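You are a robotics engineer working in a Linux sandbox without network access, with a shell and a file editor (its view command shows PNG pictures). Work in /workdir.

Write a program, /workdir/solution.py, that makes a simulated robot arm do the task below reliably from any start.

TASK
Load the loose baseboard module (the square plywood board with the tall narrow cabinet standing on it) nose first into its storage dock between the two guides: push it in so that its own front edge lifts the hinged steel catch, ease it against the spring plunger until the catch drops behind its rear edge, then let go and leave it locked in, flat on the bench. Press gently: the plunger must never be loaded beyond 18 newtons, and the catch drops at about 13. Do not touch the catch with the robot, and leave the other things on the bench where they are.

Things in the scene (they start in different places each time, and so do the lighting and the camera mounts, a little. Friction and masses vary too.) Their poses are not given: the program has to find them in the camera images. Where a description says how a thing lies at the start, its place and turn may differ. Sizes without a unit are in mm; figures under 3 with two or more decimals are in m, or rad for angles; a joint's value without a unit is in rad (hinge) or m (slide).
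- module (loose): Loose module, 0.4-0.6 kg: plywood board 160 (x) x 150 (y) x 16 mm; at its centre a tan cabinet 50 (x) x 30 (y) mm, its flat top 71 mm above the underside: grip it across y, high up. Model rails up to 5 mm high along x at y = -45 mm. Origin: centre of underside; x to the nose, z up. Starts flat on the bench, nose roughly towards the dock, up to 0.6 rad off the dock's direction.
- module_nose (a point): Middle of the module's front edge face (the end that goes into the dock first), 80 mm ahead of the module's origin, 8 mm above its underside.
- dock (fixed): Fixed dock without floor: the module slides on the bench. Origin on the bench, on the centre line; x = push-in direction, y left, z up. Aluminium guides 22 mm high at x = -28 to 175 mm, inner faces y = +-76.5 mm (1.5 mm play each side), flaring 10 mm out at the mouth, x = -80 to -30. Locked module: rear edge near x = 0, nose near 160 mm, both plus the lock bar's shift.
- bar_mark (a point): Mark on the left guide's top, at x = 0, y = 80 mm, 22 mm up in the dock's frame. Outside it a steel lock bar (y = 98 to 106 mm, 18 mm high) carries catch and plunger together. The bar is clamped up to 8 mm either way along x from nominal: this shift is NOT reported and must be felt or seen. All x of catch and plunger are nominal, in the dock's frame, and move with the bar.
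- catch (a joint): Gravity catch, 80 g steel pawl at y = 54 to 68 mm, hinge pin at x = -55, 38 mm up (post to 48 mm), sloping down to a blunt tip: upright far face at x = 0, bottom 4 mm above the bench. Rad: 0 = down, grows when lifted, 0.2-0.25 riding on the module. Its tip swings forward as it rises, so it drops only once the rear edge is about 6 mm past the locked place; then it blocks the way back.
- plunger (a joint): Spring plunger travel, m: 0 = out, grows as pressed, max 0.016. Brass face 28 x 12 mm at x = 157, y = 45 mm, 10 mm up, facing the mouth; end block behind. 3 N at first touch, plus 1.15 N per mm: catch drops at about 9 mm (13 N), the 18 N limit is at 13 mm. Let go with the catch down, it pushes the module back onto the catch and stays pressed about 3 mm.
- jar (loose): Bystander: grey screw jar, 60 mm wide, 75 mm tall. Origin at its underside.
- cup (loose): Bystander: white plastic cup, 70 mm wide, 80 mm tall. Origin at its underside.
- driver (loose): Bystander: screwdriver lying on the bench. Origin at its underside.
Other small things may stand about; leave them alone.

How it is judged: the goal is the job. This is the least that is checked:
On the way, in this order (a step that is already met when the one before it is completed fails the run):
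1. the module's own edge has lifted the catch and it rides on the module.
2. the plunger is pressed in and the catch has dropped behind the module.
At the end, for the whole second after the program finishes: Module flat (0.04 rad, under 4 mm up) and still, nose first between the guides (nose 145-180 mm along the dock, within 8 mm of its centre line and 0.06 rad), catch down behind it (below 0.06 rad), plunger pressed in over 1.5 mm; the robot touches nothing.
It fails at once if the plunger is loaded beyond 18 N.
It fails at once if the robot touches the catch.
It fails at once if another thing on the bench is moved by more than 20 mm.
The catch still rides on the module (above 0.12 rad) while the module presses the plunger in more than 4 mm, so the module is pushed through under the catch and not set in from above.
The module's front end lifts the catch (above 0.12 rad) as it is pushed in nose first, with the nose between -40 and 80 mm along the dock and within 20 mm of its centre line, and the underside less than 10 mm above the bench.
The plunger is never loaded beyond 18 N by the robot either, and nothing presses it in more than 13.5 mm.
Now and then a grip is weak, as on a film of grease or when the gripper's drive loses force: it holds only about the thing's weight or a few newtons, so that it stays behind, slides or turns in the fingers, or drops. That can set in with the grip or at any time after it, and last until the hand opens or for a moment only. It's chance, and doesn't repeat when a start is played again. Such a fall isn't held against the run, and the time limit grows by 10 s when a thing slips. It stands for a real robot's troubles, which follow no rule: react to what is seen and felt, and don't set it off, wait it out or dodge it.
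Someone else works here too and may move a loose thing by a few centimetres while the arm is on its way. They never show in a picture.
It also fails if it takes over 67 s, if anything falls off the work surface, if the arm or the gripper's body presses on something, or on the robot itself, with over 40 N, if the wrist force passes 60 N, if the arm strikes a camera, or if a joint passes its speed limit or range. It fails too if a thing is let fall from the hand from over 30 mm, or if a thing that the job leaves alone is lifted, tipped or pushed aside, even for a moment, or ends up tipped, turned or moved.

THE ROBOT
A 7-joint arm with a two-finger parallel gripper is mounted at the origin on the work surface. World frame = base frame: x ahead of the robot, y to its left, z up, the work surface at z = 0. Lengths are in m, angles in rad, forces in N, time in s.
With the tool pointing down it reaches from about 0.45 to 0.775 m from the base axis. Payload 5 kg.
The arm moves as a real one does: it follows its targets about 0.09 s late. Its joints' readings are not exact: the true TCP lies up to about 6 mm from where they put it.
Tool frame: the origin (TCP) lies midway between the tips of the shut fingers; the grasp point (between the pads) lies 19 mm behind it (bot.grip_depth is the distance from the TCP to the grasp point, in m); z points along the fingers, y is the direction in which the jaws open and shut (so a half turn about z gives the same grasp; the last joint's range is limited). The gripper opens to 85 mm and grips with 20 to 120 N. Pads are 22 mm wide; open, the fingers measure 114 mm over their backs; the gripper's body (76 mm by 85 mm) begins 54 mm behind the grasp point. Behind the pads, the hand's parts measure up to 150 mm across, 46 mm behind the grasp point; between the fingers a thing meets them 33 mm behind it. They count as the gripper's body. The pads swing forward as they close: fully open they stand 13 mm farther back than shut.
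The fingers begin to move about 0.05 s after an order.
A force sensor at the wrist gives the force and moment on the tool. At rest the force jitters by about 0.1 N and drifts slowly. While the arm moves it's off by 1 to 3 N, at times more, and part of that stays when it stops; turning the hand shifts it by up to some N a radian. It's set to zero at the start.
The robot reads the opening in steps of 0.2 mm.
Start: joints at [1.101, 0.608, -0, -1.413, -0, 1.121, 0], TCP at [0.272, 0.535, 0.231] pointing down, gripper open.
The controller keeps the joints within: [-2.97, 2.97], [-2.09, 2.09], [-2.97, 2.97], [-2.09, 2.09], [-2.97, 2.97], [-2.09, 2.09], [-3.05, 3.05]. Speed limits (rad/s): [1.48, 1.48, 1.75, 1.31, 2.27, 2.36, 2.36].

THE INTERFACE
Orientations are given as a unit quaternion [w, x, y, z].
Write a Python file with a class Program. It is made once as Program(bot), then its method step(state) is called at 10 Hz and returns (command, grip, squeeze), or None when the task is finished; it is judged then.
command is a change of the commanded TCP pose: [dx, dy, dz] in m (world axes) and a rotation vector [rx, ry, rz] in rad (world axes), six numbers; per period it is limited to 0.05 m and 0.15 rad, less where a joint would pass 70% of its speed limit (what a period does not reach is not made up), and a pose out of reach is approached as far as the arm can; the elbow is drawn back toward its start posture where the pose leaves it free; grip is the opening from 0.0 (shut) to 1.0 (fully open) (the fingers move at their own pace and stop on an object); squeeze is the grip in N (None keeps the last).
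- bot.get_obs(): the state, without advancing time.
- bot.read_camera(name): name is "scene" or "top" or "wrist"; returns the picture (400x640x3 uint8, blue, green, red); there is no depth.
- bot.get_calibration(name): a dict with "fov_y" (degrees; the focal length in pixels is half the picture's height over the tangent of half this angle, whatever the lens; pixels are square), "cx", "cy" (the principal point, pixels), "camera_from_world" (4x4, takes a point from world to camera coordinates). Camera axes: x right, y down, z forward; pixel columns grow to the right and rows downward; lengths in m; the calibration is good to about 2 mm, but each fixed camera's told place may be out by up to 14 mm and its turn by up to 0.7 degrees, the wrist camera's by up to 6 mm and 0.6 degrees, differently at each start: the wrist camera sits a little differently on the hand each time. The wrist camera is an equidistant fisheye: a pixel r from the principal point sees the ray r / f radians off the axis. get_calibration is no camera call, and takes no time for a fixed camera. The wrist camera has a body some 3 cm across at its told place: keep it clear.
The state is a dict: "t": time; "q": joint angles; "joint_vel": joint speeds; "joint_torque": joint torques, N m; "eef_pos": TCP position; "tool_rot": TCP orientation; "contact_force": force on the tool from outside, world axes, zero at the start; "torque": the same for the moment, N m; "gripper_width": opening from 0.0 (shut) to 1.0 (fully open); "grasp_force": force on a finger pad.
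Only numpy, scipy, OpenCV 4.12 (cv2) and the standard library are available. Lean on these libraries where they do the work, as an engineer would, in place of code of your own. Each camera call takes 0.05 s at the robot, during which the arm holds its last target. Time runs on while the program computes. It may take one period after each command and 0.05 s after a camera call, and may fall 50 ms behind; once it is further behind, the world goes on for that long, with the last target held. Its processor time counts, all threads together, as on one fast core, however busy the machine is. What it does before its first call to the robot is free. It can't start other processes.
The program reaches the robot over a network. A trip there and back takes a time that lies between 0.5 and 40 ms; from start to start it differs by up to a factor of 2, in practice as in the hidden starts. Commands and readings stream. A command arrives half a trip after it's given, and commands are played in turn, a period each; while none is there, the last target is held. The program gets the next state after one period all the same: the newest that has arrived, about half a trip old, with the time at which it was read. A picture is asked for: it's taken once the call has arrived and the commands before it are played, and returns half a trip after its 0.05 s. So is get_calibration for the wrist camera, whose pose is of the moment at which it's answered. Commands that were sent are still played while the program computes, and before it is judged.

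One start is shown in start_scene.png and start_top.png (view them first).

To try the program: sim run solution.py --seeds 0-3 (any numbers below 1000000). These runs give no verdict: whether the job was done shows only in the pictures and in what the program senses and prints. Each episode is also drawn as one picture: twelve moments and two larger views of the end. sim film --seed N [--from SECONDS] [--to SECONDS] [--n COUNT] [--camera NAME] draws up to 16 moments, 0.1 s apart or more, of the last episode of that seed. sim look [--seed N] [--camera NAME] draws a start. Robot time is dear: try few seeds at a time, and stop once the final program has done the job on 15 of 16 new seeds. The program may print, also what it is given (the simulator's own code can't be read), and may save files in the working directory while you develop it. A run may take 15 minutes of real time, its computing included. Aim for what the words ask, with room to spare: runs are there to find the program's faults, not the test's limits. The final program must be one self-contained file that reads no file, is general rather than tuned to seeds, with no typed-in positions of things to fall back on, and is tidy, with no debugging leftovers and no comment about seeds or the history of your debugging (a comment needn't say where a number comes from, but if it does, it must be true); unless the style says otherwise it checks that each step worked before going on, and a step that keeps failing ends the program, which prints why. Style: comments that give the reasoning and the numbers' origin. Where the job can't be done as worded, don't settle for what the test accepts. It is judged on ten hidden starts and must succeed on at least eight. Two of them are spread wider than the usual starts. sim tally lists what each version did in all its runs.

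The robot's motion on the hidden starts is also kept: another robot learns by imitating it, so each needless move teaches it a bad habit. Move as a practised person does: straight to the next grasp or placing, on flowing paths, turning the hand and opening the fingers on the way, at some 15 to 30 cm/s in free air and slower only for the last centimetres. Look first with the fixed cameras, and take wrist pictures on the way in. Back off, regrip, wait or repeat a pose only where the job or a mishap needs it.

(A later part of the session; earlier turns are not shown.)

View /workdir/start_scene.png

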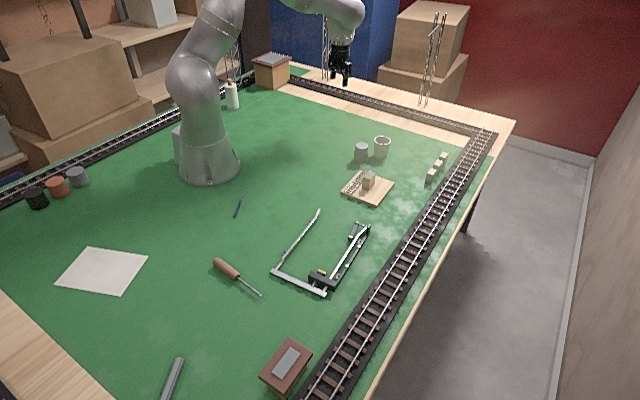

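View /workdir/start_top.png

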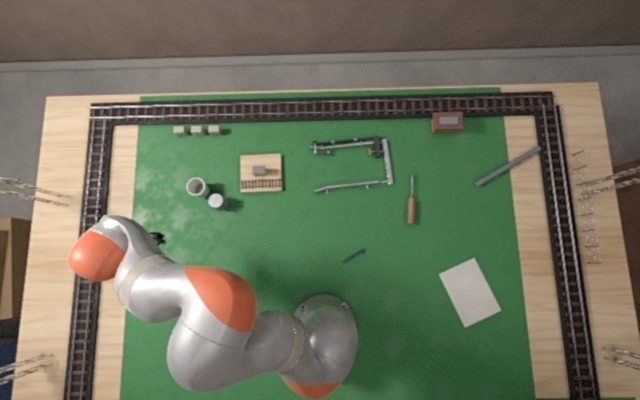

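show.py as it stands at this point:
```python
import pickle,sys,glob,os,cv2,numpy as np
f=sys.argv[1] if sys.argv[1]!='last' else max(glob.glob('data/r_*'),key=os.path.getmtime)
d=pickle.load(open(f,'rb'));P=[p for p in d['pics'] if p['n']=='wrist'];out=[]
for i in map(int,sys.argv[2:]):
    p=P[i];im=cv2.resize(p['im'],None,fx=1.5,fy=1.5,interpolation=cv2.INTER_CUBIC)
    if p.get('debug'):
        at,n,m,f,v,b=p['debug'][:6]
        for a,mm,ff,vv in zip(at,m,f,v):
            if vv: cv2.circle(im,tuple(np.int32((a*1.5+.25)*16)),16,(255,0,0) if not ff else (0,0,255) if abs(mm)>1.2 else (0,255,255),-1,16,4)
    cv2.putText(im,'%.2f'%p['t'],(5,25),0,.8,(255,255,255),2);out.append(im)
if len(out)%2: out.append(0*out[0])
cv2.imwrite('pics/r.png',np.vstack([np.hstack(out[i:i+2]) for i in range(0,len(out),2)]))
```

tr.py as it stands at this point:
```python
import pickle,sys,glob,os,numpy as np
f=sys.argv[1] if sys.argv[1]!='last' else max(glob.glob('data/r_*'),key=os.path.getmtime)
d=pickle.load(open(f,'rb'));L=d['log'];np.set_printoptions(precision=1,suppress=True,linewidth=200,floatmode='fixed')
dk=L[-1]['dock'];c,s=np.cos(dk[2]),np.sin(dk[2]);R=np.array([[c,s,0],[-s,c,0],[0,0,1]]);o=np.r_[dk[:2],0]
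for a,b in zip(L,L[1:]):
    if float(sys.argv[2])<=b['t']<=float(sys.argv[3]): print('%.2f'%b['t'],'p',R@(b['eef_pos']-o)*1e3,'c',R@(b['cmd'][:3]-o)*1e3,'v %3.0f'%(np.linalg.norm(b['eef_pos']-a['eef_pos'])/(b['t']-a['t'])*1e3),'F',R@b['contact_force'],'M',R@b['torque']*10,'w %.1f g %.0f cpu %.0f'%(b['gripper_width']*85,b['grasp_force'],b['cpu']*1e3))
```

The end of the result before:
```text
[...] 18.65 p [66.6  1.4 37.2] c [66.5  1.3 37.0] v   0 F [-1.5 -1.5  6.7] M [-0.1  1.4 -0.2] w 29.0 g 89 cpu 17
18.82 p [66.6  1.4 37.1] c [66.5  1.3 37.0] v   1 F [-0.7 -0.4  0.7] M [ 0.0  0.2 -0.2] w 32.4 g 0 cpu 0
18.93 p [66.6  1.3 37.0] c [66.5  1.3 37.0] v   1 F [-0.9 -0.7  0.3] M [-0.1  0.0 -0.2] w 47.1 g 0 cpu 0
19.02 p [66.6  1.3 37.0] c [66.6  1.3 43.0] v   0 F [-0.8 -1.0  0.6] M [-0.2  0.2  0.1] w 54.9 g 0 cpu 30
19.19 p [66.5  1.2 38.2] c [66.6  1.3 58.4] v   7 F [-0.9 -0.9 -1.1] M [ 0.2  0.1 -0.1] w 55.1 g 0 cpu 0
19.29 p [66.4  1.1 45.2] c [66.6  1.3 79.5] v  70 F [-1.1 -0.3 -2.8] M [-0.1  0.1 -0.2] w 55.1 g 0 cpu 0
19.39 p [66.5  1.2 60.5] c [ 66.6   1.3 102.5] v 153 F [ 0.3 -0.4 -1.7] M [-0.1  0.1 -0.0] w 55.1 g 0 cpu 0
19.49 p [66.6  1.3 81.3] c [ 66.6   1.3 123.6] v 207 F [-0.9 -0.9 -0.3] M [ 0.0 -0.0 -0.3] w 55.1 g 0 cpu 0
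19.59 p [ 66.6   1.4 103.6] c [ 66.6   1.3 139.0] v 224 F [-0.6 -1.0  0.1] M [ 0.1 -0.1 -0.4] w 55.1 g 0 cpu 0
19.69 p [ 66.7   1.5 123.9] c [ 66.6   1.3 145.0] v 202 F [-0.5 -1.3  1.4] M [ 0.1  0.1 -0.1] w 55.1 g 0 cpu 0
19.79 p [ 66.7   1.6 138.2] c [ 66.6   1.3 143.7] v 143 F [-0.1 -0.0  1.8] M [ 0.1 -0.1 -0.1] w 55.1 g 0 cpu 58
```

```bash
cd /workdir; python3 show.py last 6 8 9 11 12 13; python3 tr.py last 4.4 5.7; sim tally
```

View /workdir/pics/r.png

View /workdir/pics/film_18_1.png

```text
4.45 p [-306.0   38.1   36.9] c [-304.2   37.1   38.4] v   0 F [-0.7 -1.0  6.8] M [-0.3 -1.1 -0.2] w 29.0 g 90 cpu 31
4.62 p [-305.7   37.7   37.1] c [-298.1   33.8   39.9] v   3 F [-1.7 -0.9 -4.9] M [-0.0  1.0 -0.2] w 29.0 g 89 cpu 1
4.72 p [-303.3   36.4   38.3] c [-287.5   28.3   39.9] v  30 F [-2.4  0.2 -4.5] M [ 0.7  1.3 -0.3] w 29.0 g 89 cpu 0
4.82 p [-296.8   33.1   39.6] c [-272.6   20.7   39.9] v  74 F [-2.5  0.2 -4.3] M [ 0.5  1.2 -0.2] w 29.0 g 89 cpu 1
4.92 p [-286.0   27.4   39.7] c [-254.4   12.1   39.9] v 123 F [-2.5 -0.3 -5.0] M [ 0.3  1.1 -0.1] w 29.0 g 89 cpu 1
5.02 p [-270.9   20.0   39.7] c [-240.0    5.8   39.9] v 168 F [-1.6 -0.5 -3.5] M [ 0.2  0.8 -0.3] w 29.0 g 89 cpu 18
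5.19 p [-251.8   10.9   39.8] c [-227.8    1.1   39.9] v 121 F [-3.9  0.7 -3.7] M [ 1.1  2.6 -0.3] w 29.0 g 89 cpu 0
5.29 p [-239.4    5.6   39.8] c [-217.9   -2.3   39.9] v 135 F [-0.2 -1.6 -4.6] M [-0.1 -0.1 -0.1] w 29.0 g 89 cpu 0
5.39 p [-227.4    0.9   39.8] c [-209.9   -4.5   40.0] v 129 F [-0.4 -1.5 -5.2] M [-0.4 -0.4 -0.2] w 29.0 g 89 cpu 0
5.49 p [-217.6   -2.4   39.8] c [-203.3   -5.8   40.0] v 104 F [-0.6 -0.6 -4.7] M [-0.4 -0.3 -0.2] w 29.0 g 89 cpu 1
5.59 p [-209.6   -4.6   39.8] c [-196.3   -6.3   39.9] v  83 F [-1.2 -0.8 -3.7] M [-0.3 -0.3 -0.1] w 29.4 g 45 cpu 0
5.69 p [-202.9   -5.7   39.9] c [-185.3   -4.2   40.1] v  68 F [-2.0 -1.0 -1.7] M [ 0.7  2.1 -0.1] w 29.6 g 29 cpu 29
version 1, grab.py: 12 runs, on seeds 0-11; peak wrist force 0 N, highest fall 0 mm, largest shift of a thing to be left alone 0 mm
version 2, survey.py: 1 runs, on seeds 0; peak wrist force 4 N, highest fall 0 mm, largest shift of a thing to be left alone 0 mm
version 3, survey.py: 3 runs, on seeds 1-3; peak wrist force 4 N, highest fall 0 mm, largest shift of a thing to be left alone 0 mm
version 4, dev.py: 1 runs, on seeds 1; peak wrist force 13 N, highest fall 0 mm, largest shift of a thing to be left alone 0 mm
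version 5, dev.py: 1 runs, on seeds 1; peak wrist force 50 N, highest fall 0 mm, largest shift of a thing to be left alone 0 mm
The program as it stands hasn't run.
```

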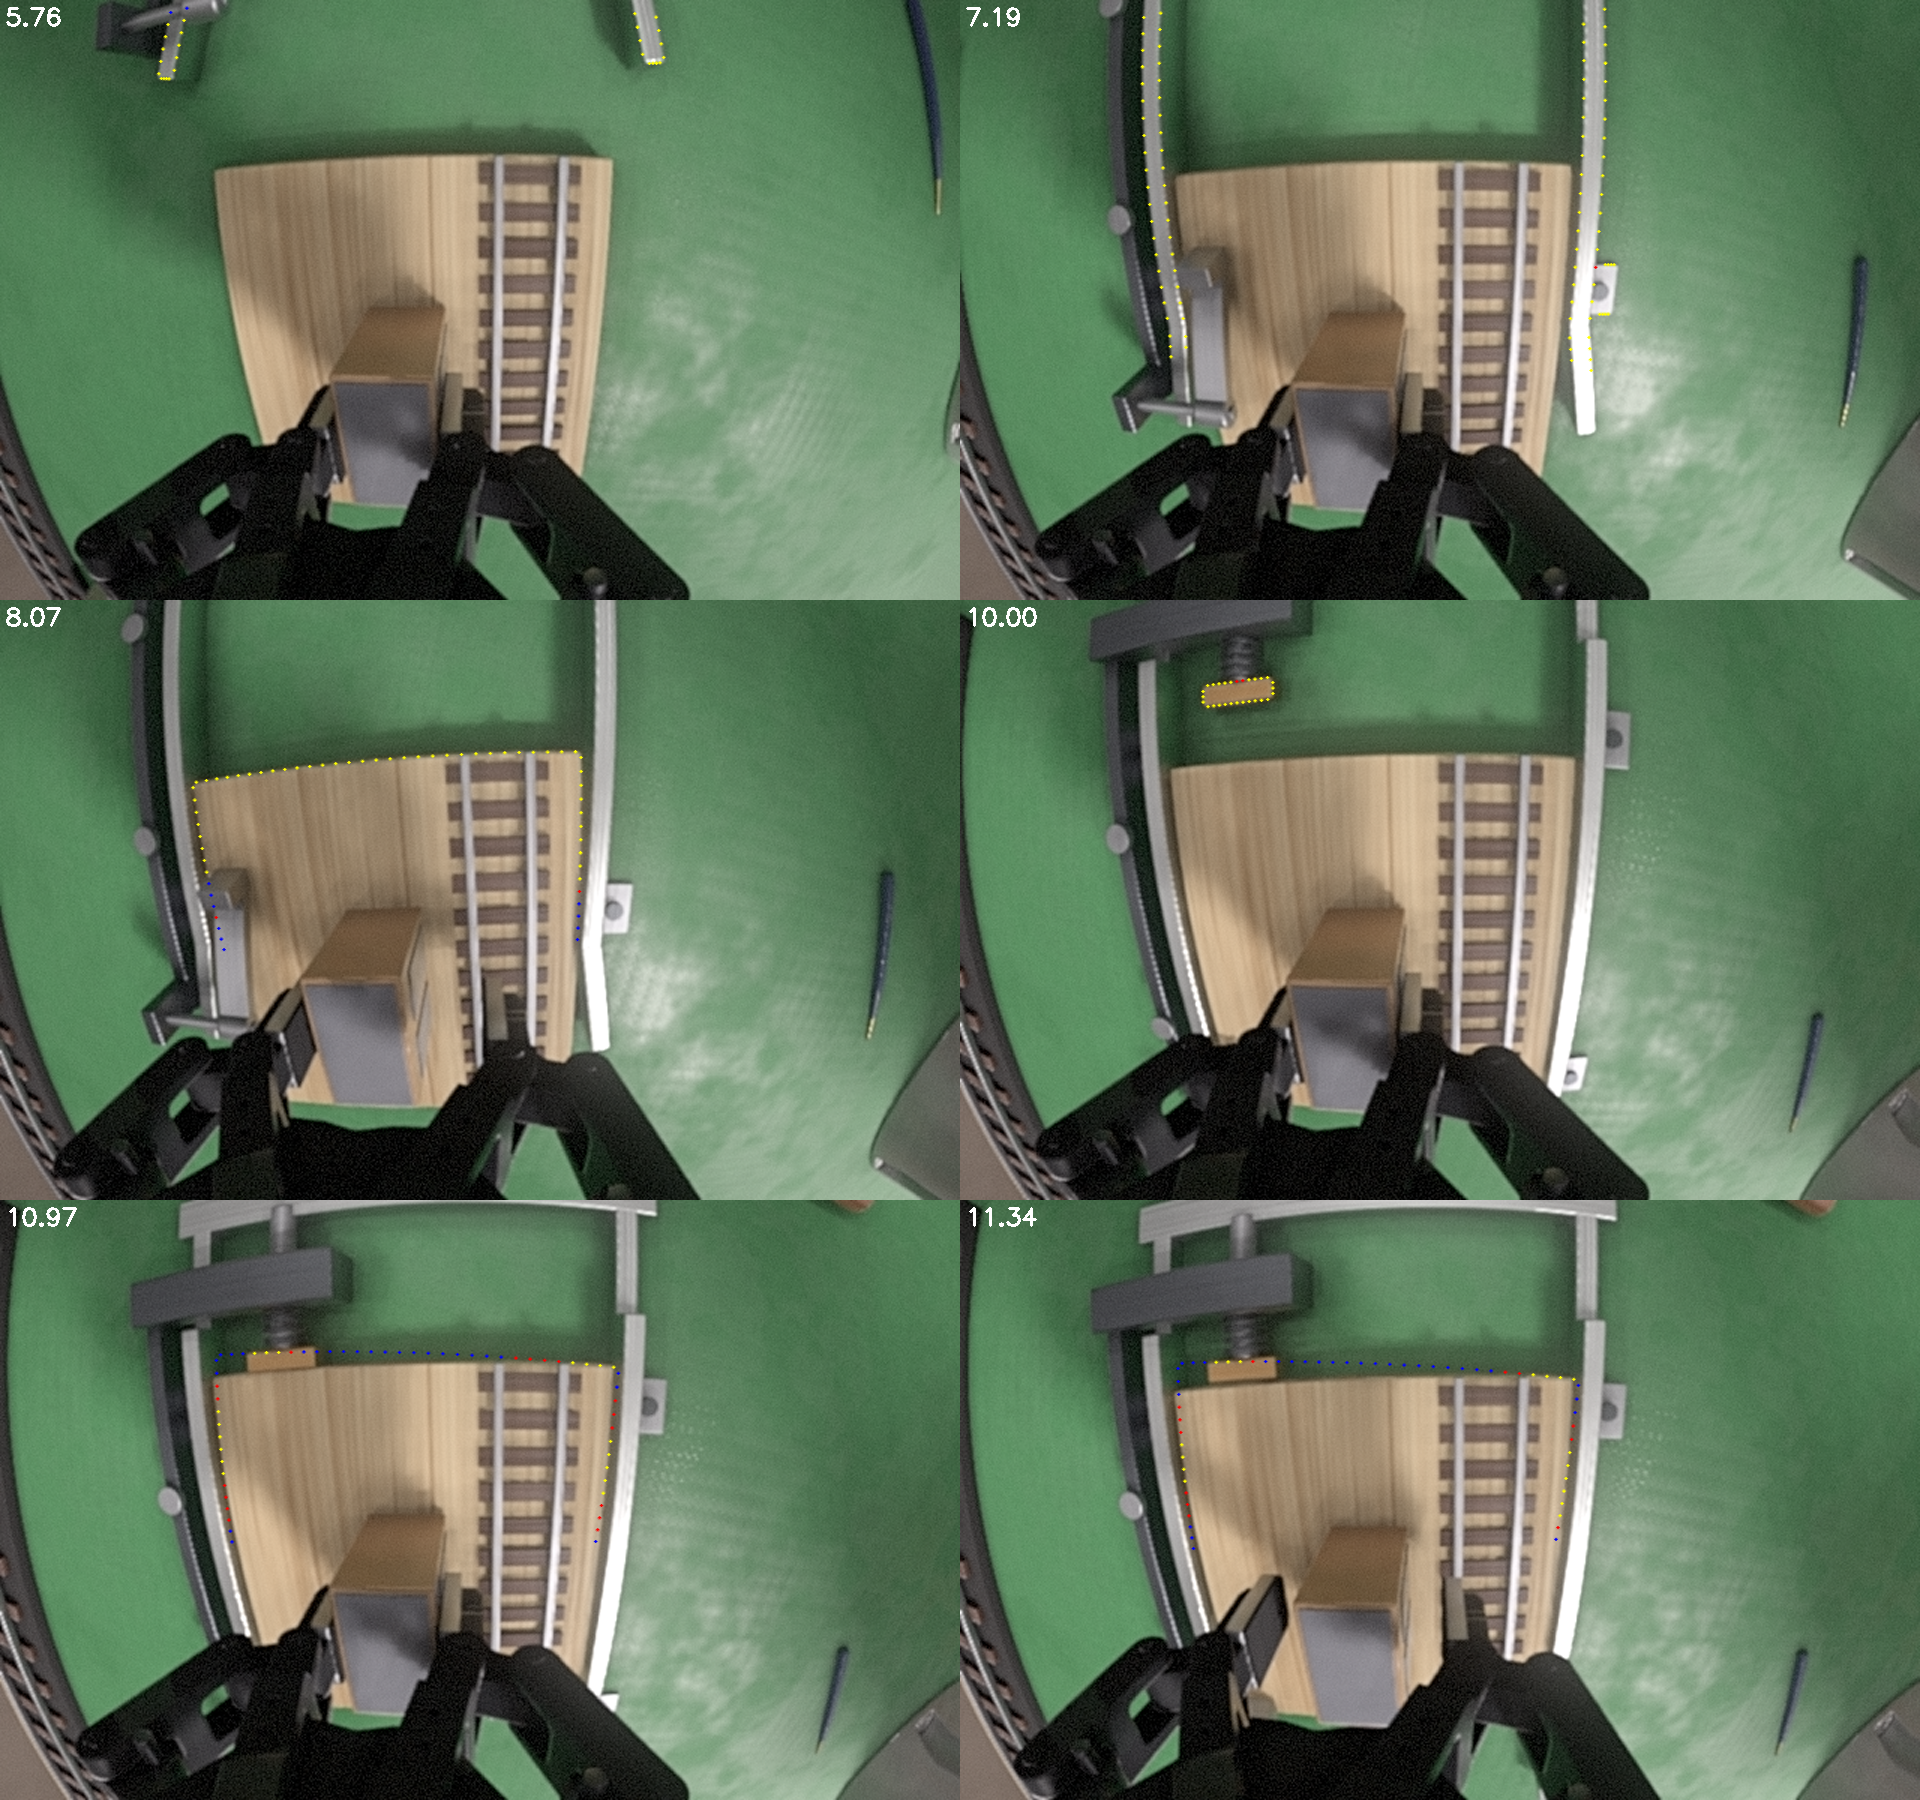

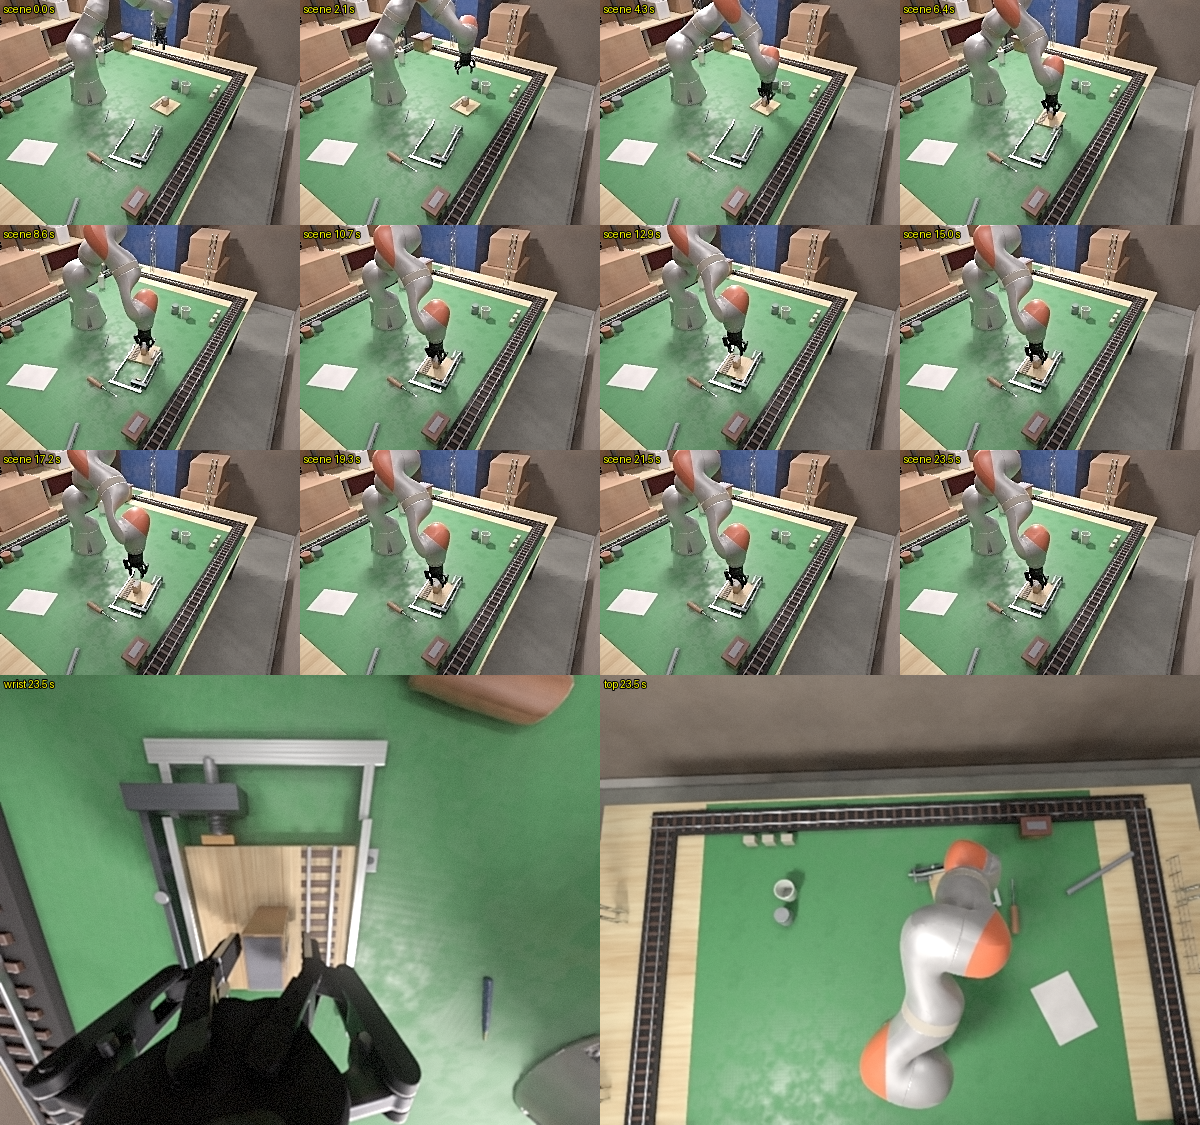

